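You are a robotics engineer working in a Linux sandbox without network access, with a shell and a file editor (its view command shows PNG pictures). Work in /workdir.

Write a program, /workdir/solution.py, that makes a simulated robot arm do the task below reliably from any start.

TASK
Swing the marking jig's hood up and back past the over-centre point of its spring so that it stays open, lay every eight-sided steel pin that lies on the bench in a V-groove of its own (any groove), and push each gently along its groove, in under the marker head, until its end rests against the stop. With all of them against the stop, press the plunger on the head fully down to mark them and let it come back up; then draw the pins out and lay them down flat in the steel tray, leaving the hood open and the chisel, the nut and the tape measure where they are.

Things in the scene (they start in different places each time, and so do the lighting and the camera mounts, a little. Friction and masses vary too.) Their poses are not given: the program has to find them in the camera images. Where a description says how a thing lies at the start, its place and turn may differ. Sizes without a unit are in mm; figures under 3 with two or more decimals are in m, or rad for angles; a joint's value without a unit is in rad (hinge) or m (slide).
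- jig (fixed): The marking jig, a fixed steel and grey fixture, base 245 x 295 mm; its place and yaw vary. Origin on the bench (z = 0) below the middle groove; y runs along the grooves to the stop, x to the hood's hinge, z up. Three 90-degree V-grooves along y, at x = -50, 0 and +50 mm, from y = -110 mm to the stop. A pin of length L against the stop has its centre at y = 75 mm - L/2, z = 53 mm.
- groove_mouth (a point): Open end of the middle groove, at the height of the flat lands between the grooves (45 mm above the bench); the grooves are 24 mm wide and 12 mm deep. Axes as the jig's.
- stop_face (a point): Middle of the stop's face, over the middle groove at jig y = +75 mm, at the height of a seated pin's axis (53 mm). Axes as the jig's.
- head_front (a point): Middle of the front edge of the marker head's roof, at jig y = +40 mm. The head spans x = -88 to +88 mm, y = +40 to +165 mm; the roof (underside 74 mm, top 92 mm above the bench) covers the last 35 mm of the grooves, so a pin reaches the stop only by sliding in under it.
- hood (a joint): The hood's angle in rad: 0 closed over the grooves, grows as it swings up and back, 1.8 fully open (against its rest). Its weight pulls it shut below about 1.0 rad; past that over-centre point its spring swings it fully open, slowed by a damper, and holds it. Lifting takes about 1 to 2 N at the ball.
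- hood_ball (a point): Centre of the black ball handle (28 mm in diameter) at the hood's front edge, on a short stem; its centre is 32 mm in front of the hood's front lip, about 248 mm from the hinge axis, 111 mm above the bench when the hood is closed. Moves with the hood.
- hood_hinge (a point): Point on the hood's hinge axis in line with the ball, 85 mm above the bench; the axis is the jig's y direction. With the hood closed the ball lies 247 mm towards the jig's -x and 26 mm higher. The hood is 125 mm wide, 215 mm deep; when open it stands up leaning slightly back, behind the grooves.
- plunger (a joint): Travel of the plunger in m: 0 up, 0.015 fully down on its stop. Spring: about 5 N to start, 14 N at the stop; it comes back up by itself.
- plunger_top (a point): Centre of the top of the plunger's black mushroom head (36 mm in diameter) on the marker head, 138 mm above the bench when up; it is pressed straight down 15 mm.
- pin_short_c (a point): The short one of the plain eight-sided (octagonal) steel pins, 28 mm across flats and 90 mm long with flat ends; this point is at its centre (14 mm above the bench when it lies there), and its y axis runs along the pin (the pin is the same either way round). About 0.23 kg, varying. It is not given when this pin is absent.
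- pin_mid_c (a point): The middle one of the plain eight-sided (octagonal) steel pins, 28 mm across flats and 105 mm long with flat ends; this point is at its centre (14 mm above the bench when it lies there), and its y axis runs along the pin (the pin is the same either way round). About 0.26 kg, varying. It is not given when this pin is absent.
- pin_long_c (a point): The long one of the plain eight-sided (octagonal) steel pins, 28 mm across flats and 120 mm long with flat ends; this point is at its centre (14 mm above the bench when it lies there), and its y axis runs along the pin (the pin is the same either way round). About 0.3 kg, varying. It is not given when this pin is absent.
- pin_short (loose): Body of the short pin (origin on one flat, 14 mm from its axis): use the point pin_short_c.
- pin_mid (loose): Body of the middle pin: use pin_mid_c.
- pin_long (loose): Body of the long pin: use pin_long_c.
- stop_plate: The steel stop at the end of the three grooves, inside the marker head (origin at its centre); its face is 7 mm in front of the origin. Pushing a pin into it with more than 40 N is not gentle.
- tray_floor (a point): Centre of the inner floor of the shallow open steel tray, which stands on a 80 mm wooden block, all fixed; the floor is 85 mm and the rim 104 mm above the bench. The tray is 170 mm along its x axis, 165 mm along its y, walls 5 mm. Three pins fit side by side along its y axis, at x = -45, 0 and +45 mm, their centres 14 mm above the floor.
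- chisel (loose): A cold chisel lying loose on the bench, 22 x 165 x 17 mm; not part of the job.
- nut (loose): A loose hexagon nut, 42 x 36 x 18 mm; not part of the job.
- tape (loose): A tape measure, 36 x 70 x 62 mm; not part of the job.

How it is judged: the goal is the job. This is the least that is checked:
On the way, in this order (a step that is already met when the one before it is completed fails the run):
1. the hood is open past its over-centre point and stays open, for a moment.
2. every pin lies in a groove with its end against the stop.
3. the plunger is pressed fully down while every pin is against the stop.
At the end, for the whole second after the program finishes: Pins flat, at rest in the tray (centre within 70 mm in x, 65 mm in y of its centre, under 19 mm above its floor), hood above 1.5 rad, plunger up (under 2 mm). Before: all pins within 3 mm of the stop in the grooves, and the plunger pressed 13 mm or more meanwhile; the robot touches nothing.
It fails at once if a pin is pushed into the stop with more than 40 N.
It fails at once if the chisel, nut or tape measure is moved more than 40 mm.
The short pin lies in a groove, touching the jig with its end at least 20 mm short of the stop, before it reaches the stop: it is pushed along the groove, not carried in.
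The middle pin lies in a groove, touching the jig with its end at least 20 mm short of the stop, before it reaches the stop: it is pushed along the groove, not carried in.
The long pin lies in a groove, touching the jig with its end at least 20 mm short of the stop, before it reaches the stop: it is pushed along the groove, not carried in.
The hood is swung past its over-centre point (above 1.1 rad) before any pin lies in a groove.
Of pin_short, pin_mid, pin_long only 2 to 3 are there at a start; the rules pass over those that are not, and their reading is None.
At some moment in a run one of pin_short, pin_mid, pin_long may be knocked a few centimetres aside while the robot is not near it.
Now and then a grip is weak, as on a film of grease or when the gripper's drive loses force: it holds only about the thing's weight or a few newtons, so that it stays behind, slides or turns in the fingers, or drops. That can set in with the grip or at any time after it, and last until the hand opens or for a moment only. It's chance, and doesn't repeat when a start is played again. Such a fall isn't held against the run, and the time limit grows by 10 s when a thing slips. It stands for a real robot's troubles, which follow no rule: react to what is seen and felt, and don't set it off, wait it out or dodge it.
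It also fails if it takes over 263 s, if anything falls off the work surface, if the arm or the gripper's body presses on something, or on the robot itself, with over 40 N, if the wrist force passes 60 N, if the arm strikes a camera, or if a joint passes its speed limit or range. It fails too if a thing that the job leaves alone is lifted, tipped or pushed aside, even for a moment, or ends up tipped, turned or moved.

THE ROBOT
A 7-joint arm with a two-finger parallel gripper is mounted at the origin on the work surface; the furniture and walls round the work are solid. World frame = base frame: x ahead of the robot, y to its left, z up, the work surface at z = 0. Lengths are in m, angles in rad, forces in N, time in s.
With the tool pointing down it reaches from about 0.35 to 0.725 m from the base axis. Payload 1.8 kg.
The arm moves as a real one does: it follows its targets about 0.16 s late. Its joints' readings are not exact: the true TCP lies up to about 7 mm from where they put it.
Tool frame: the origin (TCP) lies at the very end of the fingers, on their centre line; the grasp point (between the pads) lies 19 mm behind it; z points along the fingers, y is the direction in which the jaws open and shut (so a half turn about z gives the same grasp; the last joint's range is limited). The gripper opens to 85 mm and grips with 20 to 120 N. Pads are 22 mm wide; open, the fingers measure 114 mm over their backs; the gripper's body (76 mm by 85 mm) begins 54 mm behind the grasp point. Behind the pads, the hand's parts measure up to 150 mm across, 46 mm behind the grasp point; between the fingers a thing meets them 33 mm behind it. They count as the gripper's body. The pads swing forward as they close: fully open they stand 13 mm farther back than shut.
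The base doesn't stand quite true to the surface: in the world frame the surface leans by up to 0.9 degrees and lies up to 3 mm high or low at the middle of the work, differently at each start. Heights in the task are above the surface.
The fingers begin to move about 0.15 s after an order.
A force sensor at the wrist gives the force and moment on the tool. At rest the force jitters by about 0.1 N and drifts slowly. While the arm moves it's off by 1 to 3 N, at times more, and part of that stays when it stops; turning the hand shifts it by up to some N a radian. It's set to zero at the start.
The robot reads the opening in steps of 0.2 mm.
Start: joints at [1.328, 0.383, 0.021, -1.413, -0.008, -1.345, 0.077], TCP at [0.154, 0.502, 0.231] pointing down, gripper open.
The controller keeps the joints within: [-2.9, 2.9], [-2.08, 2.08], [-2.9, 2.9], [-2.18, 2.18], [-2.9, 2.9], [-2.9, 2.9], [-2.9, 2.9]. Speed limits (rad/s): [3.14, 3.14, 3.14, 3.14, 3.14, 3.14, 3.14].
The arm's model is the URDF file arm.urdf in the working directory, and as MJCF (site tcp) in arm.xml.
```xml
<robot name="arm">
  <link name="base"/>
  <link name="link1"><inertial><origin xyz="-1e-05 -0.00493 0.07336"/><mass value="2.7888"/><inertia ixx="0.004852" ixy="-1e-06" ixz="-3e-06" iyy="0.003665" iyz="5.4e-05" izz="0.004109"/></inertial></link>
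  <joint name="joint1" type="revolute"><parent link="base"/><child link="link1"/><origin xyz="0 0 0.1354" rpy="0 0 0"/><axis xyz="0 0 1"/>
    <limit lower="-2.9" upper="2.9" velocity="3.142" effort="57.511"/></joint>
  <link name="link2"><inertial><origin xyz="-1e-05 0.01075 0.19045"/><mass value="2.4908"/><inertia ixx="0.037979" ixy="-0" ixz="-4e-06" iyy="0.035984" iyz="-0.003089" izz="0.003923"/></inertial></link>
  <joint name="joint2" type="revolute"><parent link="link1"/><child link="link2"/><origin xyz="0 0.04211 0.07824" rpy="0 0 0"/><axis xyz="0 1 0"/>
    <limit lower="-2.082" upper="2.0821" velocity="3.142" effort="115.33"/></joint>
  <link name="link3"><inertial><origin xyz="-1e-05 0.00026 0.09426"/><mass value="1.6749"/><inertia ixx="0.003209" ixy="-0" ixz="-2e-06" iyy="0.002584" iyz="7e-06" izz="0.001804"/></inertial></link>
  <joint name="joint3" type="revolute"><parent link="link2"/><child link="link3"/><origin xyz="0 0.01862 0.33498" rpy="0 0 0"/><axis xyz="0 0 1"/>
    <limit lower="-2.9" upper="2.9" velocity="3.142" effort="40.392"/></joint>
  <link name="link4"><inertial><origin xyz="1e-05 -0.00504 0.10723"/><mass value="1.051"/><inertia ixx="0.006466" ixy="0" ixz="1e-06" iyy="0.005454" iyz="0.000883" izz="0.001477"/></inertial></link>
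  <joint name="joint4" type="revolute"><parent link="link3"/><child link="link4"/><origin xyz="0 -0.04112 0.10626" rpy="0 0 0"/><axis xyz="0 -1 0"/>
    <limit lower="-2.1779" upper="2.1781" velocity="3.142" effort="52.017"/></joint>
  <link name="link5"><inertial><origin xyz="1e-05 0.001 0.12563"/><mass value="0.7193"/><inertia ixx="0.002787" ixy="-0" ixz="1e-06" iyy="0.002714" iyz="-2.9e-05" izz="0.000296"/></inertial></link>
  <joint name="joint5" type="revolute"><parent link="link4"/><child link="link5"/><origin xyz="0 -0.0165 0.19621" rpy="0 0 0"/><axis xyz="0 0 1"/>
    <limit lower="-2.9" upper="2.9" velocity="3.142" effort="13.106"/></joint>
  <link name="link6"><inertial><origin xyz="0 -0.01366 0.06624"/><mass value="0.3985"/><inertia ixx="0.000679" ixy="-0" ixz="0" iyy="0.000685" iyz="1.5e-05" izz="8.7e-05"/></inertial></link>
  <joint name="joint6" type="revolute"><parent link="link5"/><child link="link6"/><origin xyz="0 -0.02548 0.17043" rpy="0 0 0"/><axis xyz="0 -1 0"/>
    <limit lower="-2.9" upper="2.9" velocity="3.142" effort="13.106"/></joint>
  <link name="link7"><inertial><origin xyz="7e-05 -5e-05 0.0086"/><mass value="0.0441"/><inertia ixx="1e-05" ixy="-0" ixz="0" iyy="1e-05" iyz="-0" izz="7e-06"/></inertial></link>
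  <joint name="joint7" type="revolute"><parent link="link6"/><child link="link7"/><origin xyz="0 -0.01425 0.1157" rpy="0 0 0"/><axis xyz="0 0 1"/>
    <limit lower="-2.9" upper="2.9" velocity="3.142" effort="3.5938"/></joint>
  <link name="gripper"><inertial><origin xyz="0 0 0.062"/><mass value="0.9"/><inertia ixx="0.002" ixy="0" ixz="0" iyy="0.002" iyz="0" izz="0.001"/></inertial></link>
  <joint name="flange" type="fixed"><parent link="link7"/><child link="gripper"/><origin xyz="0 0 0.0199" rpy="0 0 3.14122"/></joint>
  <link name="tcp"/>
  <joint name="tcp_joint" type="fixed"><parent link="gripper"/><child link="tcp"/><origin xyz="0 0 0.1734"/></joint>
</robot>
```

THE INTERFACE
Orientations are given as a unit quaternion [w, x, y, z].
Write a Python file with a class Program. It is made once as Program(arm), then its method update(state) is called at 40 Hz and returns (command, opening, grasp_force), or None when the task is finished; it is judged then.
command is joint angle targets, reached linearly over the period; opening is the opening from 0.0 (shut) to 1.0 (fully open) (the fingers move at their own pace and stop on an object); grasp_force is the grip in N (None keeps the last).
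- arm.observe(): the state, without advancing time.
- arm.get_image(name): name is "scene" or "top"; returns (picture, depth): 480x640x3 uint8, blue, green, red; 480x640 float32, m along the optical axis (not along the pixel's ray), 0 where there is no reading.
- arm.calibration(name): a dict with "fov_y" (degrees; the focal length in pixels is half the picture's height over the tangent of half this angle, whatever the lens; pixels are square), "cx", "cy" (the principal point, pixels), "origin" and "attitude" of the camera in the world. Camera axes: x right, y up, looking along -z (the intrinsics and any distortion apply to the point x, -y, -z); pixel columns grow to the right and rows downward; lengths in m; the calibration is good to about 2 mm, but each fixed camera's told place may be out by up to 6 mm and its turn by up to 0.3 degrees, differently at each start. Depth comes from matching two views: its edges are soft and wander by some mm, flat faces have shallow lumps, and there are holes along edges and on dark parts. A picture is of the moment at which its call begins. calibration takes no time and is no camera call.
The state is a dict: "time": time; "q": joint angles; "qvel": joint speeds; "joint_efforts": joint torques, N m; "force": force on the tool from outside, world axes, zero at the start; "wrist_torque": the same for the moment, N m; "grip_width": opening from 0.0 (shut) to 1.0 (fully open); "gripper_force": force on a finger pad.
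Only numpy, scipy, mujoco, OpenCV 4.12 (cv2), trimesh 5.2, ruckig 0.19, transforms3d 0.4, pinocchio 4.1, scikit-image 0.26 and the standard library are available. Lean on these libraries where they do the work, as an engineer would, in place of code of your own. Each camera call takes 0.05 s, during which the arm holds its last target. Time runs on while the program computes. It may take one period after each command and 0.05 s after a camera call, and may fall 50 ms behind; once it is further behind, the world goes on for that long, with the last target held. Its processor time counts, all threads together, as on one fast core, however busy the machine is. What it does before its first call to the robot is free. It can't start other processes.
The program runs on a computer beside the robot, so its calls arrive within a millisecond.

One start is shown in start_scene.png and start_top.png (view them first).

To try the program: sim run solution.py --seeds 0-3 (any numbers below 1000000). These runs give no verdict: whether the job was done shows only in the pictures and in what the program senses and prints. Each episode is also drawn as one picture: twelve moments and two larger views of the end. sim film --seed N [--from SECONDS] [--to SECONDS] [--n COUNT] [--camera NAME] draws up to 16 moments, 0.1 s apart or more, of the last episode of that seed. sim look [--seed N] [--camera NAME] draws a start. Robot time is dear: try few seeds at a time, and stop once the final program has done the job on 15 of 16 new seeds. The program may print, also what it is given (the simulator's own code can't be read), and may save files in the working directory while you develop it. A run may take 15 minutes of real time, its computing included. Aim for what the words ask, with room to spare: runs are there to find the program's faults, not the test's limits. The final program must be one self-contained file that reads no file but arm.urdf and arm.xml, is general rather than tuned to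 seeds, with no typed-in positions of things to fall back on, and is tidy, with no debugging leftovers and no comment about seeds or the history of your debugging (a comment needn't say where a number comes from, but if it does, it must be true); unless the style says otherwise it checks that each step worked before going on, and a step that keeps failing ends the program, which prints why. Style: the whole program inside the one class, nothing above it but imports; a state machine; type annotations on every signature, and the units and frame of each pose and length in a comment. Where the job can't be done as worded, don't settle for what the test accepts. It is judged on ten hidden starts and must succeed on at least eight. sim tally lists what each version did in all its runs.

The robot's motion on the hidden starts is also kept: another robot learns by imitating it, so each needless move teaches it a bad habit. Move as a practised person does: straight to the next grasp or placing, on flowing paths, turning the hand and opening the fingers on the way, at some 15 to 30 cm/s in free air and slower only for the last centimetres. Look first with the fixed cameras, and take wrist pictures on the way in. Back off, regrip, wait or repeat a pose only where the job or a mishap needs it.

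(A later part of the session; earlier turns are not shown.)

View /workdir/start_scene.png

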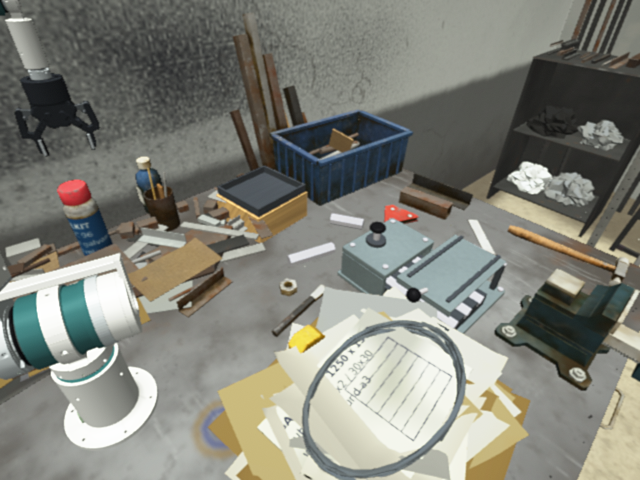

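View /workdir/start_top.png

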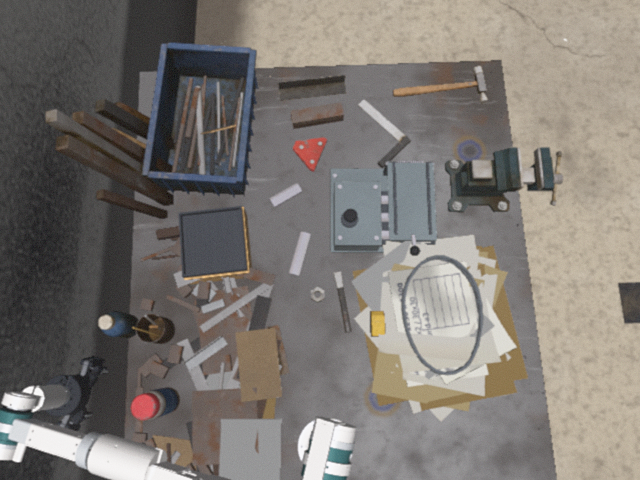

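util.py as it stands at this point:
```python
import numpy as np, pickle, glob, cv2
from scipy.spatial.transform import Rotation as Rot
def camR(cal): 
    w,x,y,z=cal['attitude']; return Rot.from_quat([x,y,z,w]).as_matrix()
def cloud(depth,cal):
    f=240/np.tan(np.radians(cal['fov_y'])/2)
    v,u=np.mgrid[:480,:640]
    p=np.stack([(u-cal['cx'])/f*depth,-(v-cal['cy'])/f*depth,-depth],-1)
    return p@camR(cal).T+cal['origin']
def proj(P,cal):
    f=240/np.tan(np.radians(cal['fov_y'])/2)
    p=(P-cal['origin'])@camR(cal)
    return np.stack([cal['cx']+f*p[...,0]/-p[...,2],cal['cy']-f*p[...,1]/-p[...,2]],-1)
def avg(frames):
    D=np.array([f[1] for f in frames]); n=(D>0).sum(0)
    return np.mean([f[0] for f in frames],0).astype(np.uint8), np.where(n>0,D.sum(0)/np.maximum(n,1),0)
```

```bash
cd /workdir; cat > grab.py <<'E'
import numpy as np, pickle, time
class Program:
    def __init__(s, arm):
        s.arm=arm; s.n=0
    def update(s, st):
        d={'st':st}
        for c in ('scene','top'):
            d[c]=[s.arm.get_image(c) for _ in range(4)]
            d[c+'_cal']=s.arm.calibration(c)
        n='g_%d'%time.time_ns(); print(n)
        pickle.dump(d,open('/workdir/data/%s.pkl'%n,'wb'))
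        return None
E
sim run grab.py --seeds 8-39 > g.log; python - <<'E'
import re,os
for s,n in re.findall(r'seed (\d+):.*?(g_\d+)',open('g.log').read(),re.S): os.rename(f'data/{n}.pkl',f'data/s{s}.pkl')
from util import *
for k in range(0,40,10):
    T=[]
    for s in range(k,k+10):
        d=pickle.load(open(f'data/s{s}.pkl','rb')); row=[]
        for c,(w,h) in (('top',(125,125)),('scene',(125,125))):
            im,D=avg(d[c]); u,v=proj(np.array([.47,.1,.03]),d[c+'_cal']).astype(int)
            a=cv2.resize(im[v-95:v+95,u-118:u+118],None,fx=2,fy=2,interpolation=cv2.INTER_CUBIC); cv2.putText(a,str(s),(5,25),0,1,(0,255,255),2); row.append(a)
        T.append(np.hstack(row))
    cv2.imwrite(f'm{k//10}.png',np.vstack([np.hstack(T[i:i+2]) for i in range(0,10,2)]))
E
```

View /workdir/m0.png

View /workdir/m1.png

View /workdir/m2.png

View /workdir/m3.png

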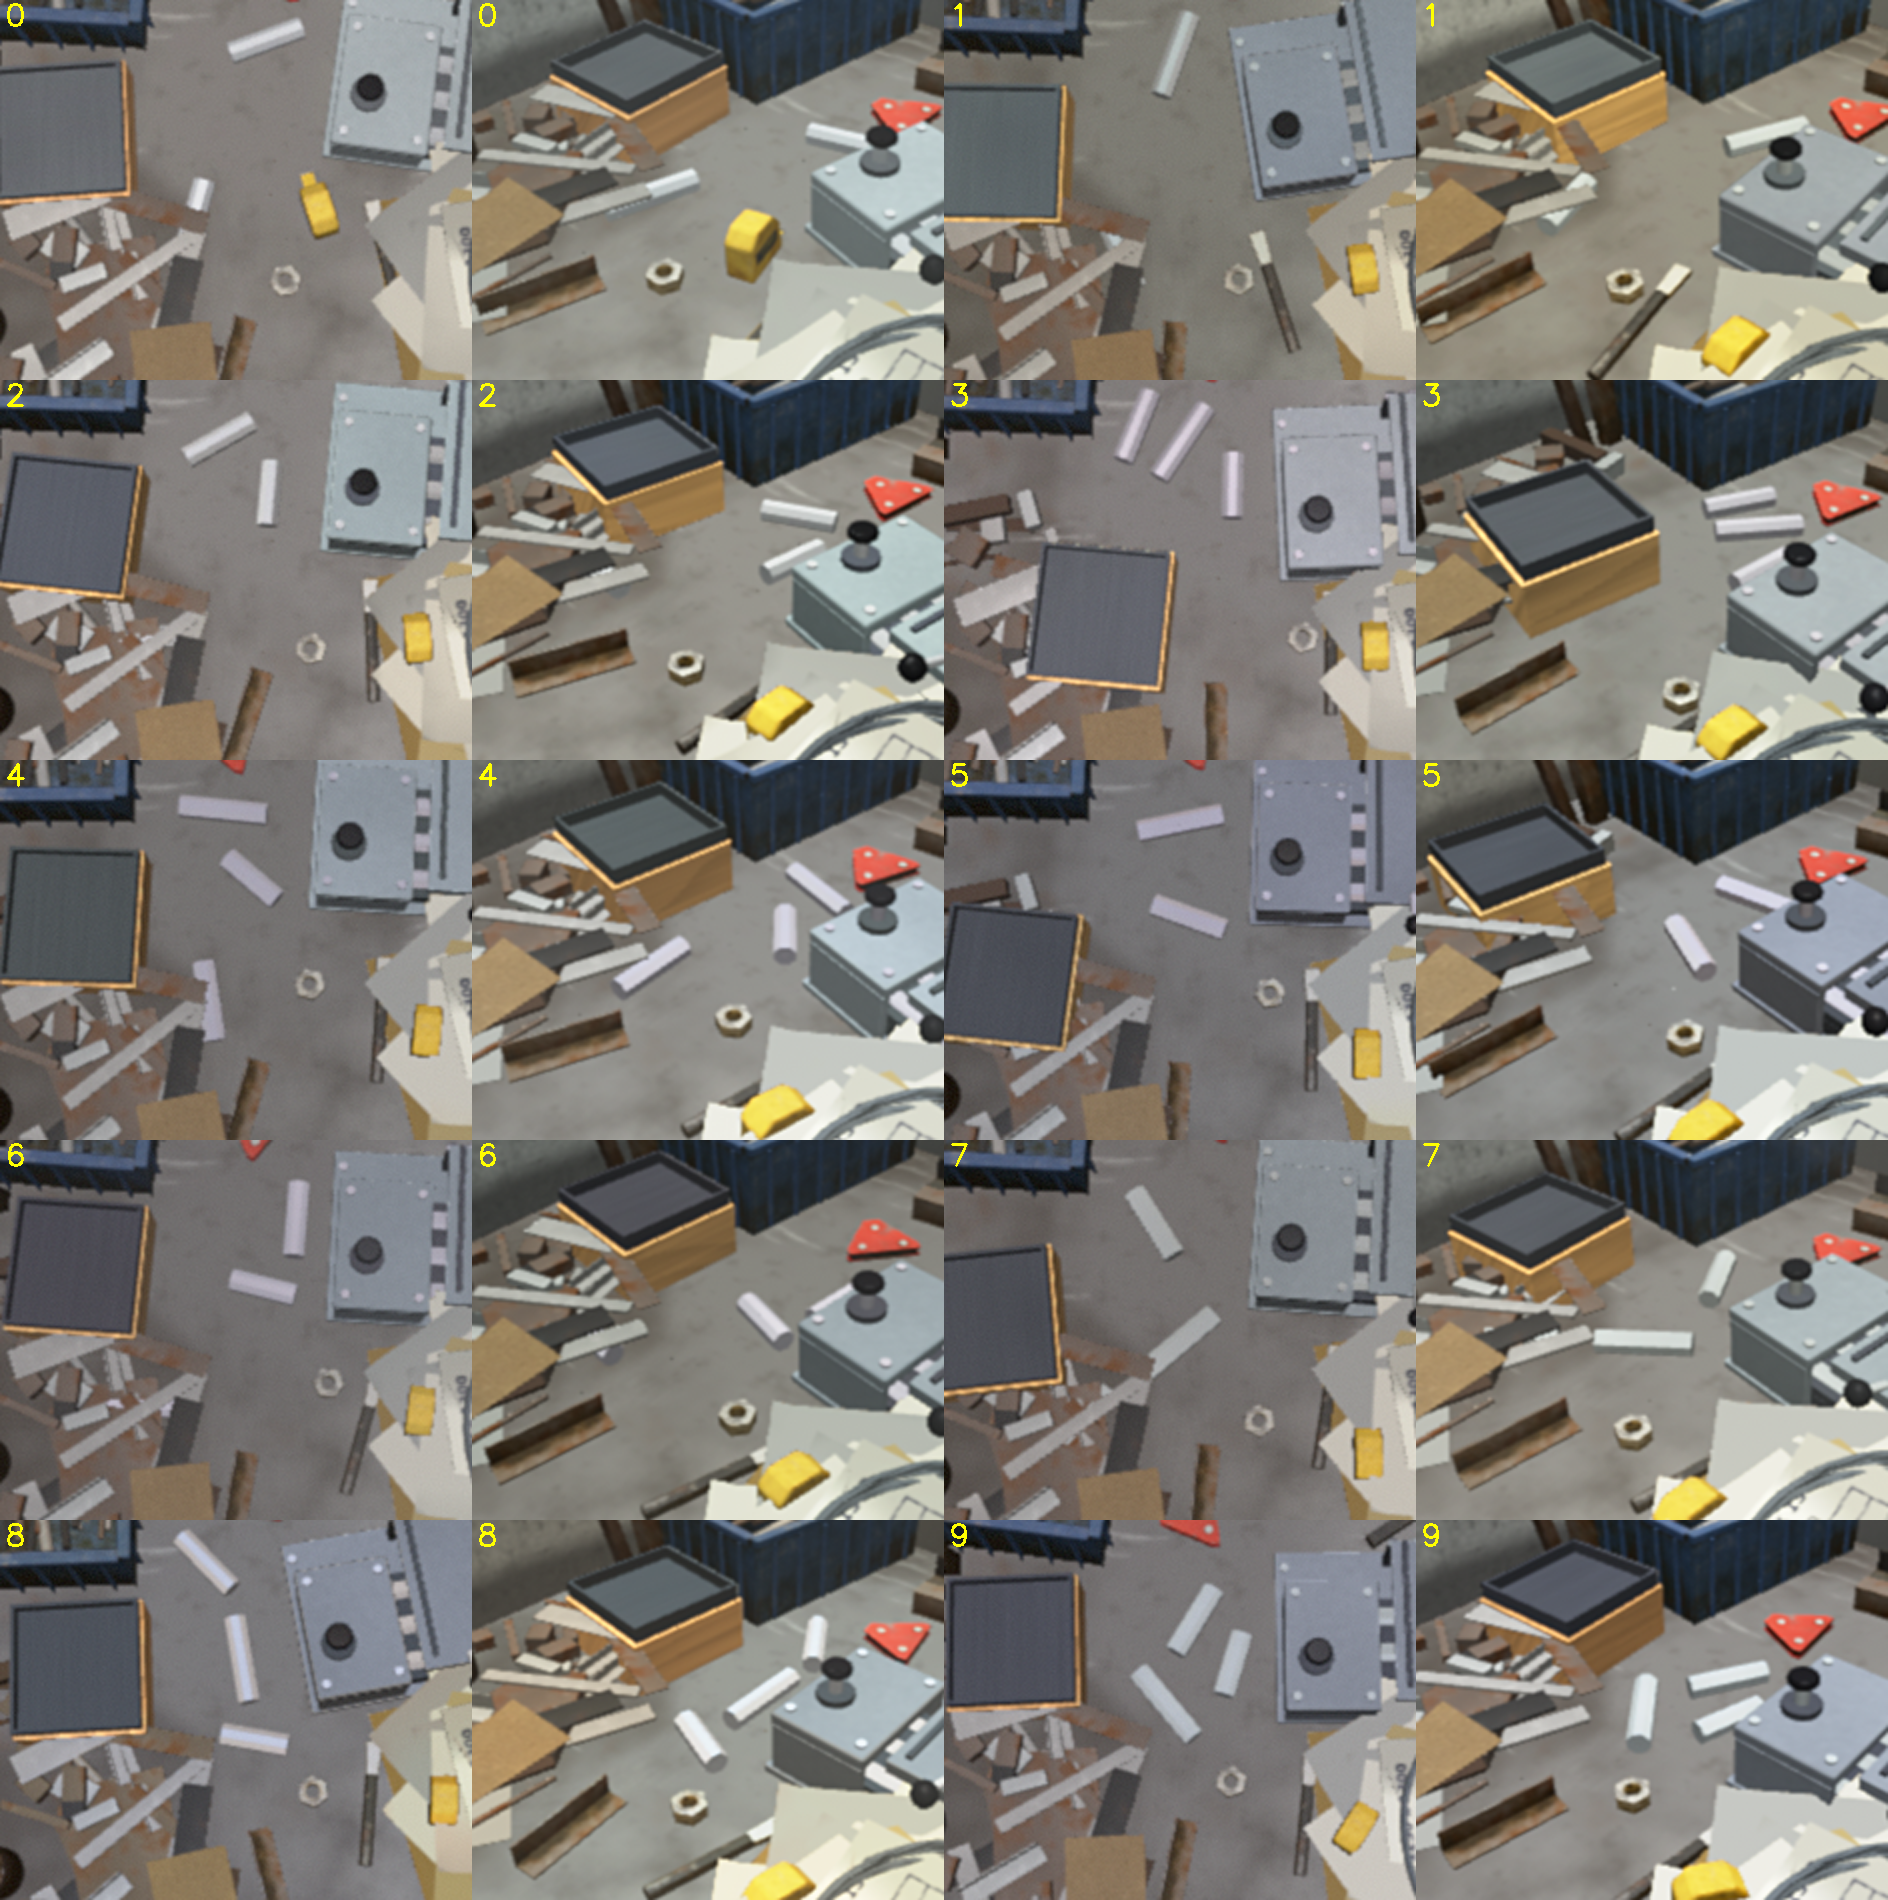

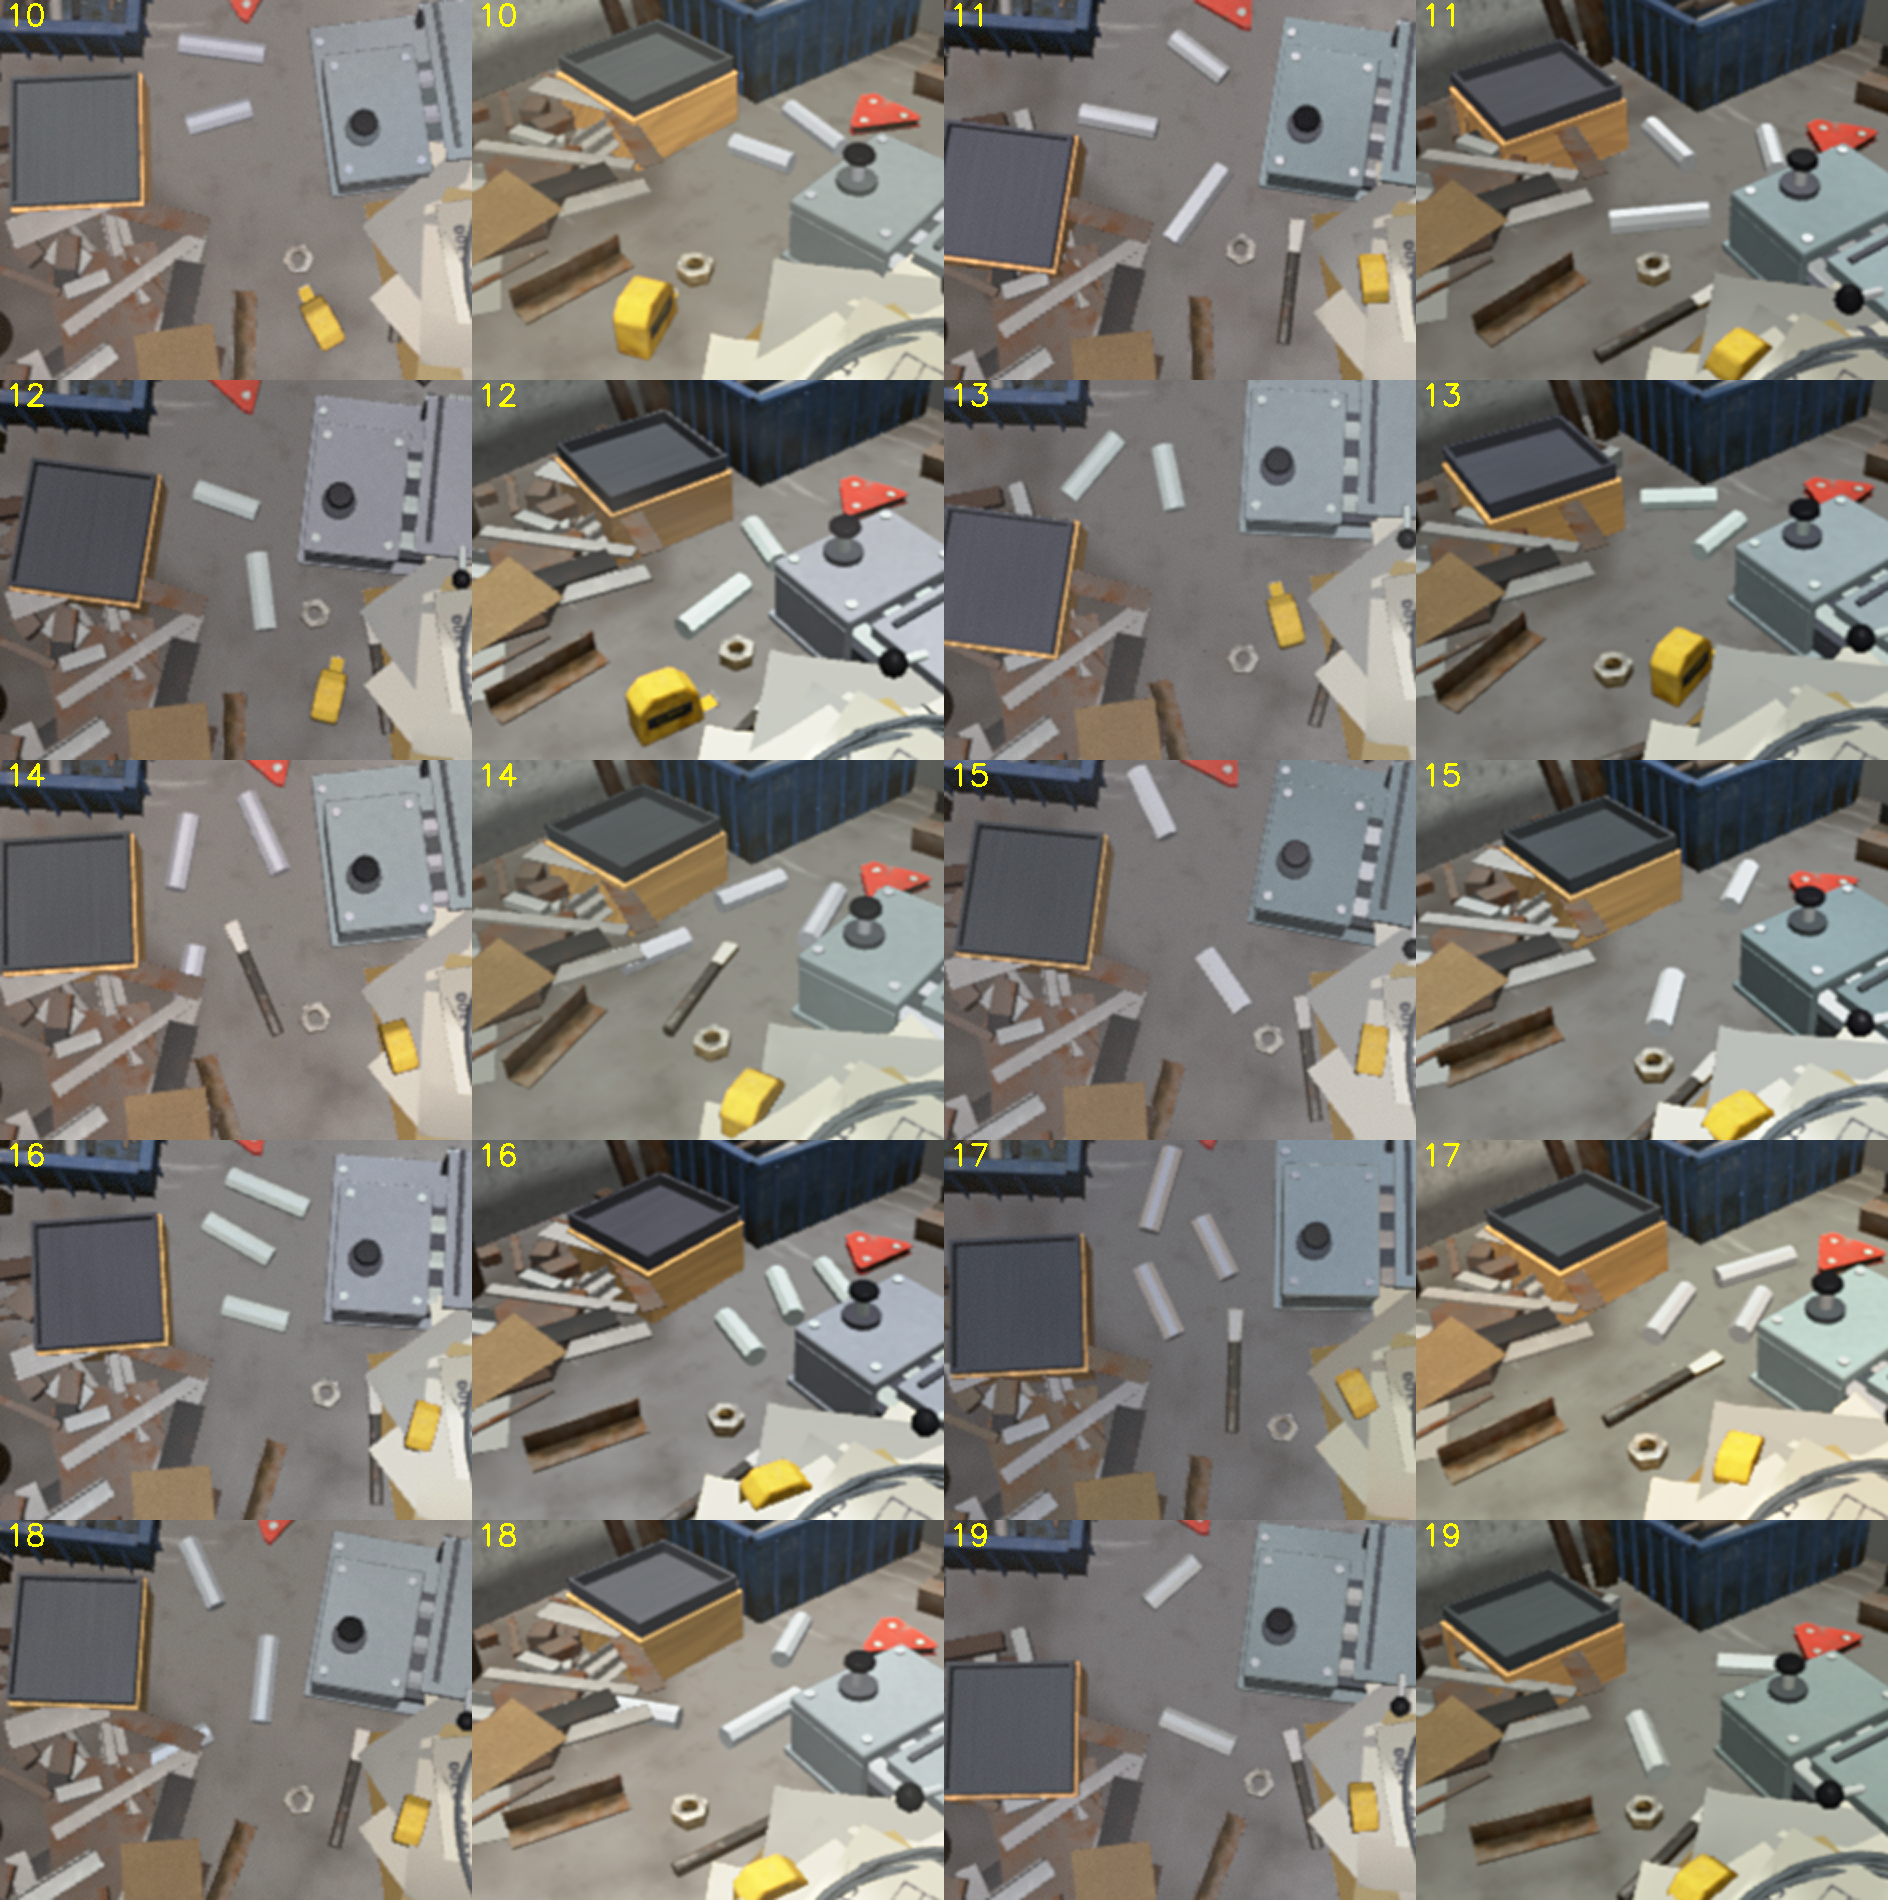

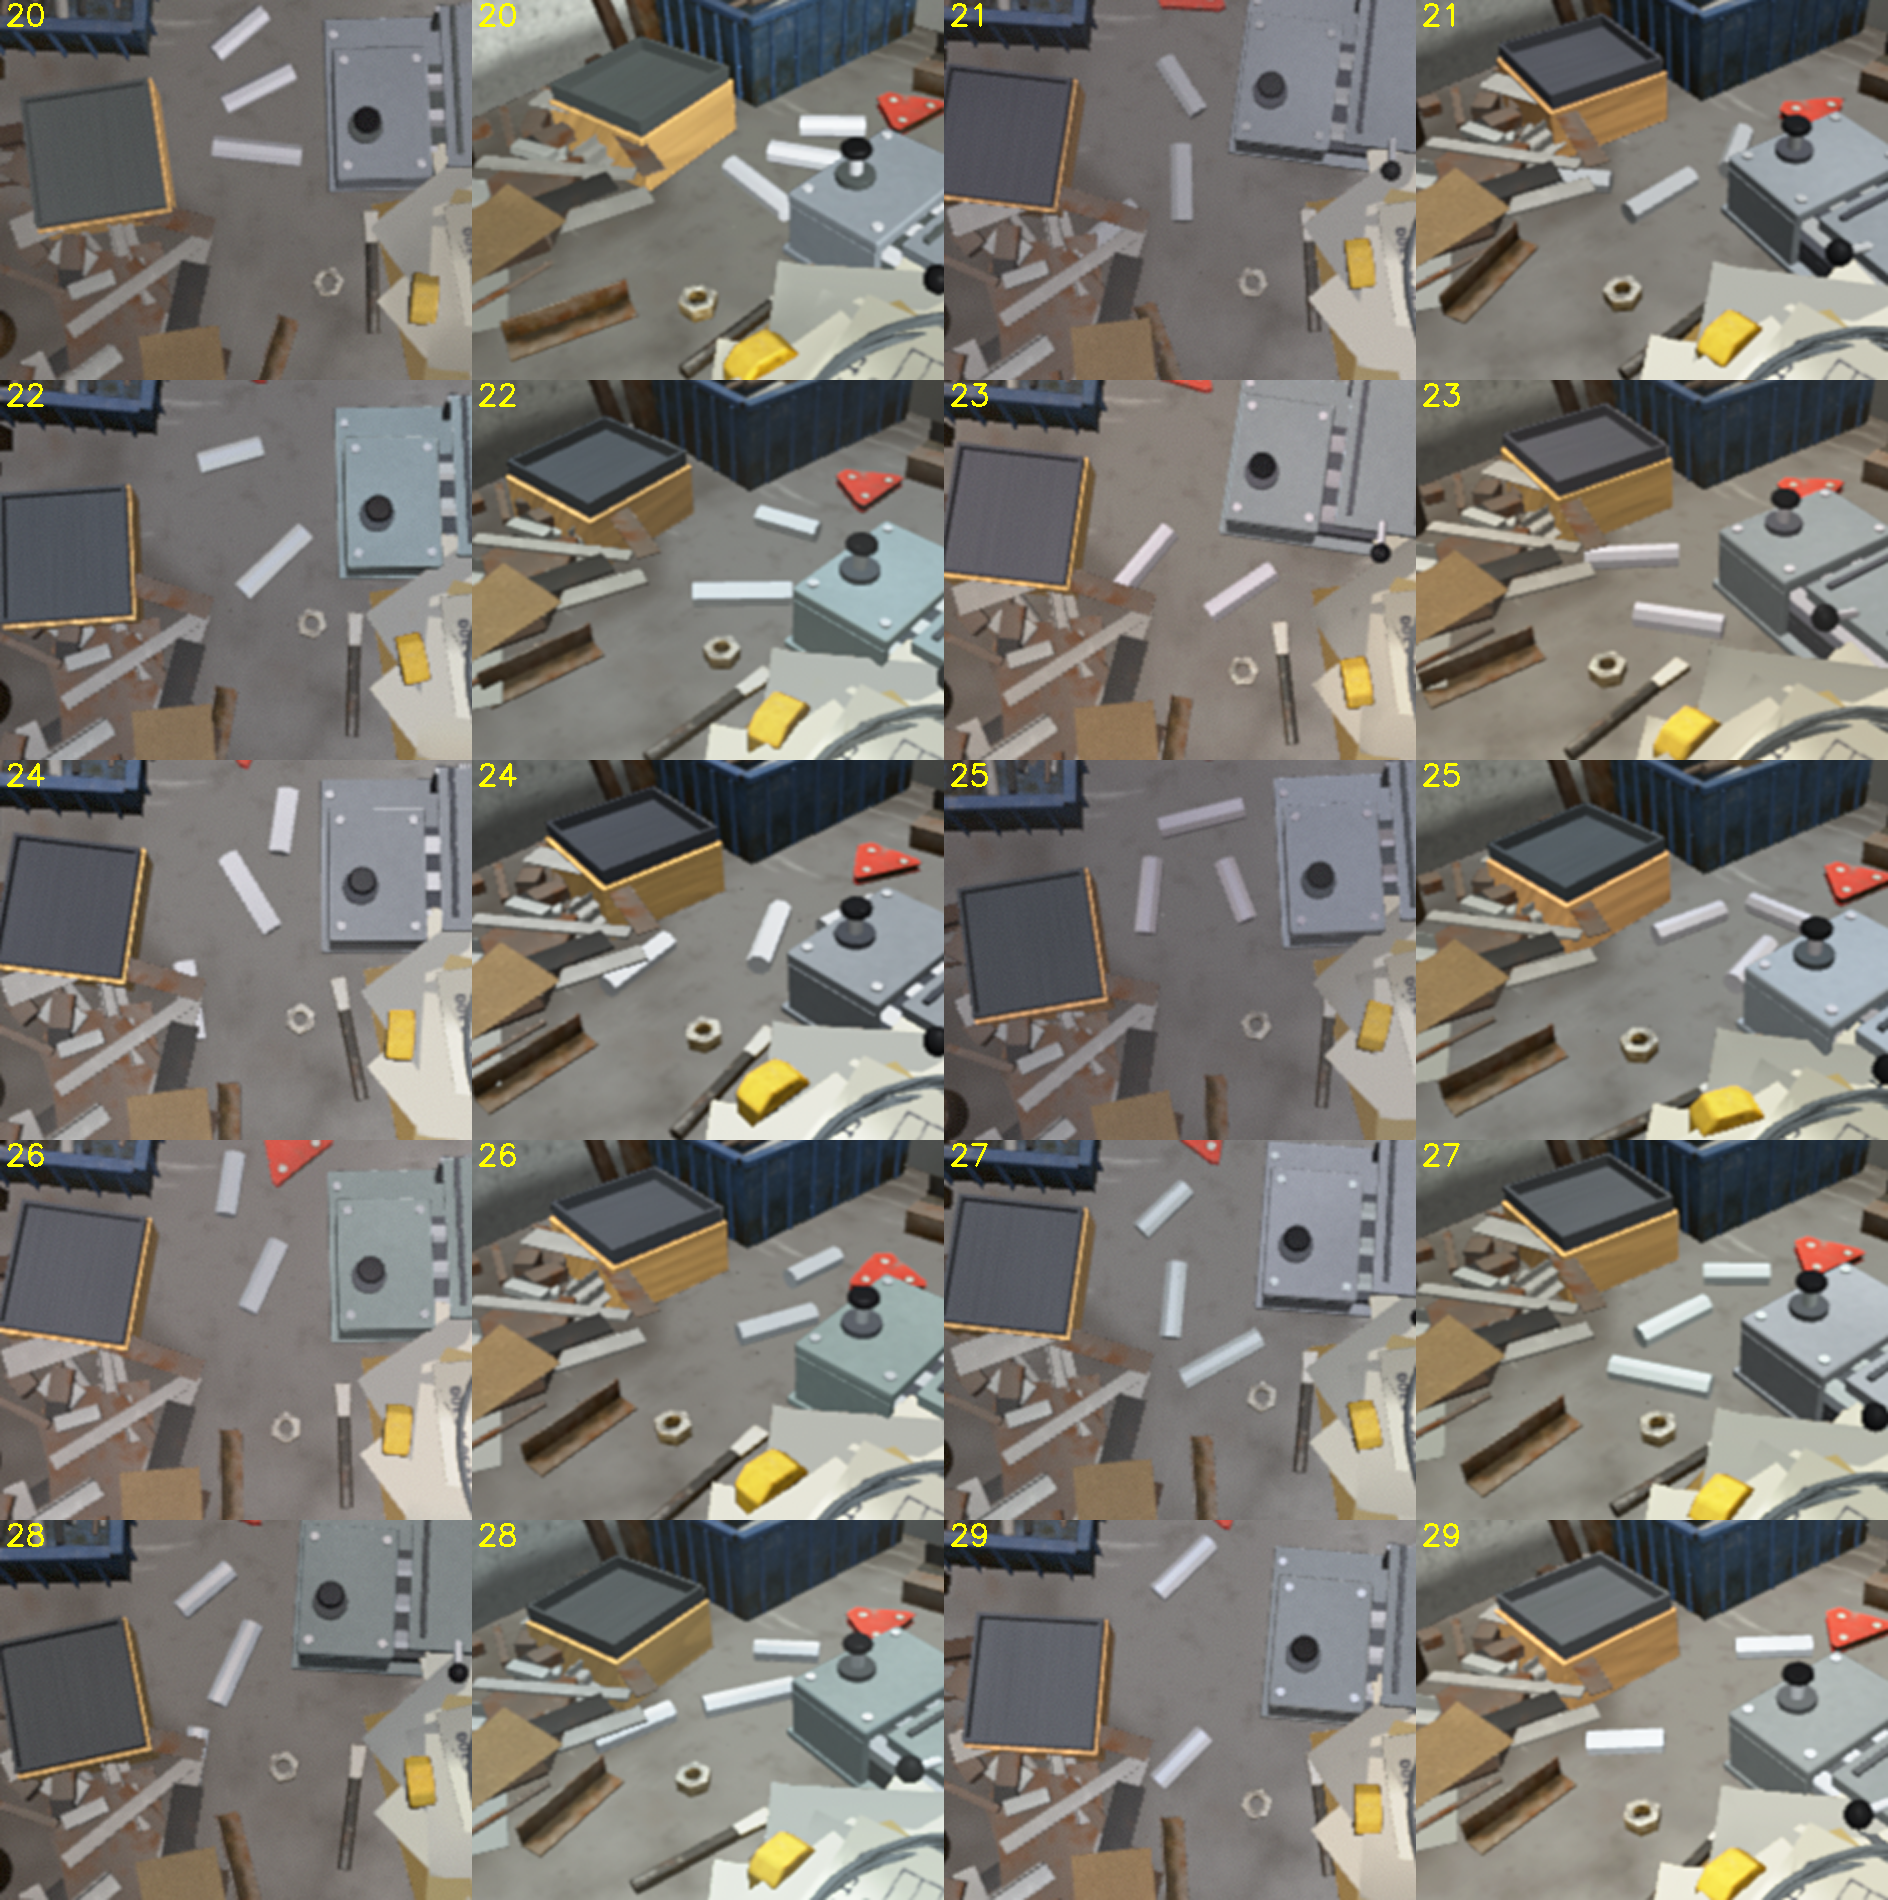

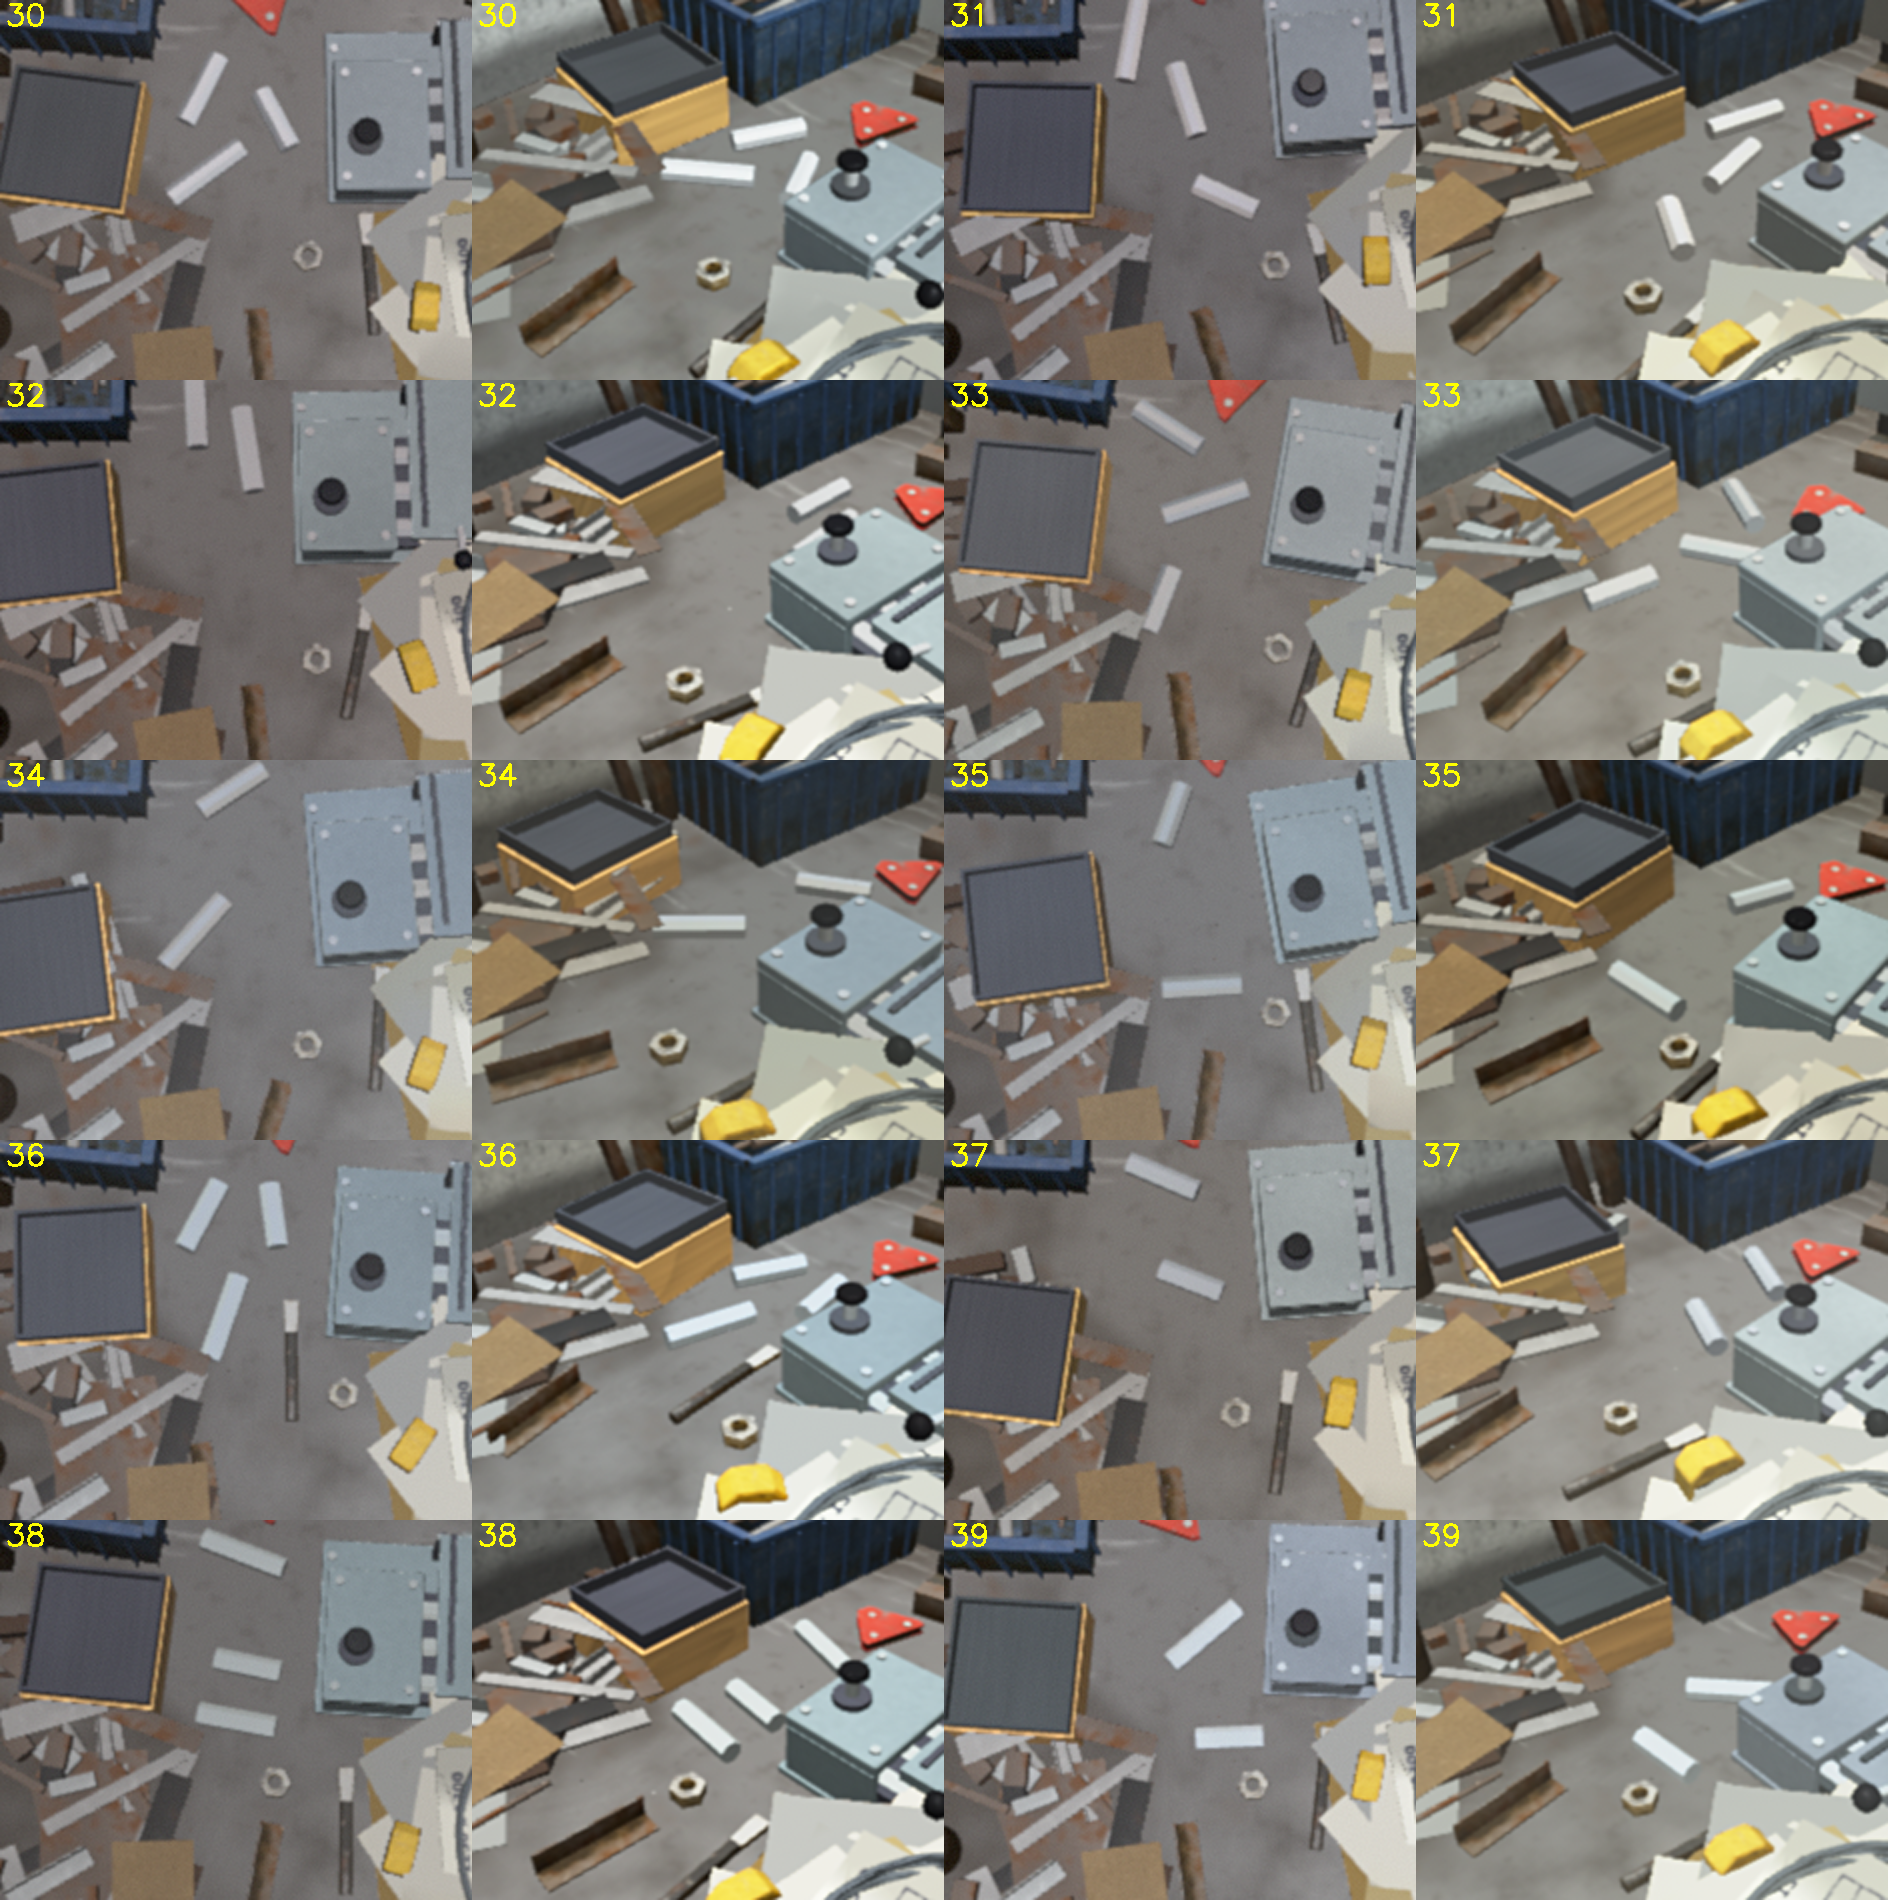

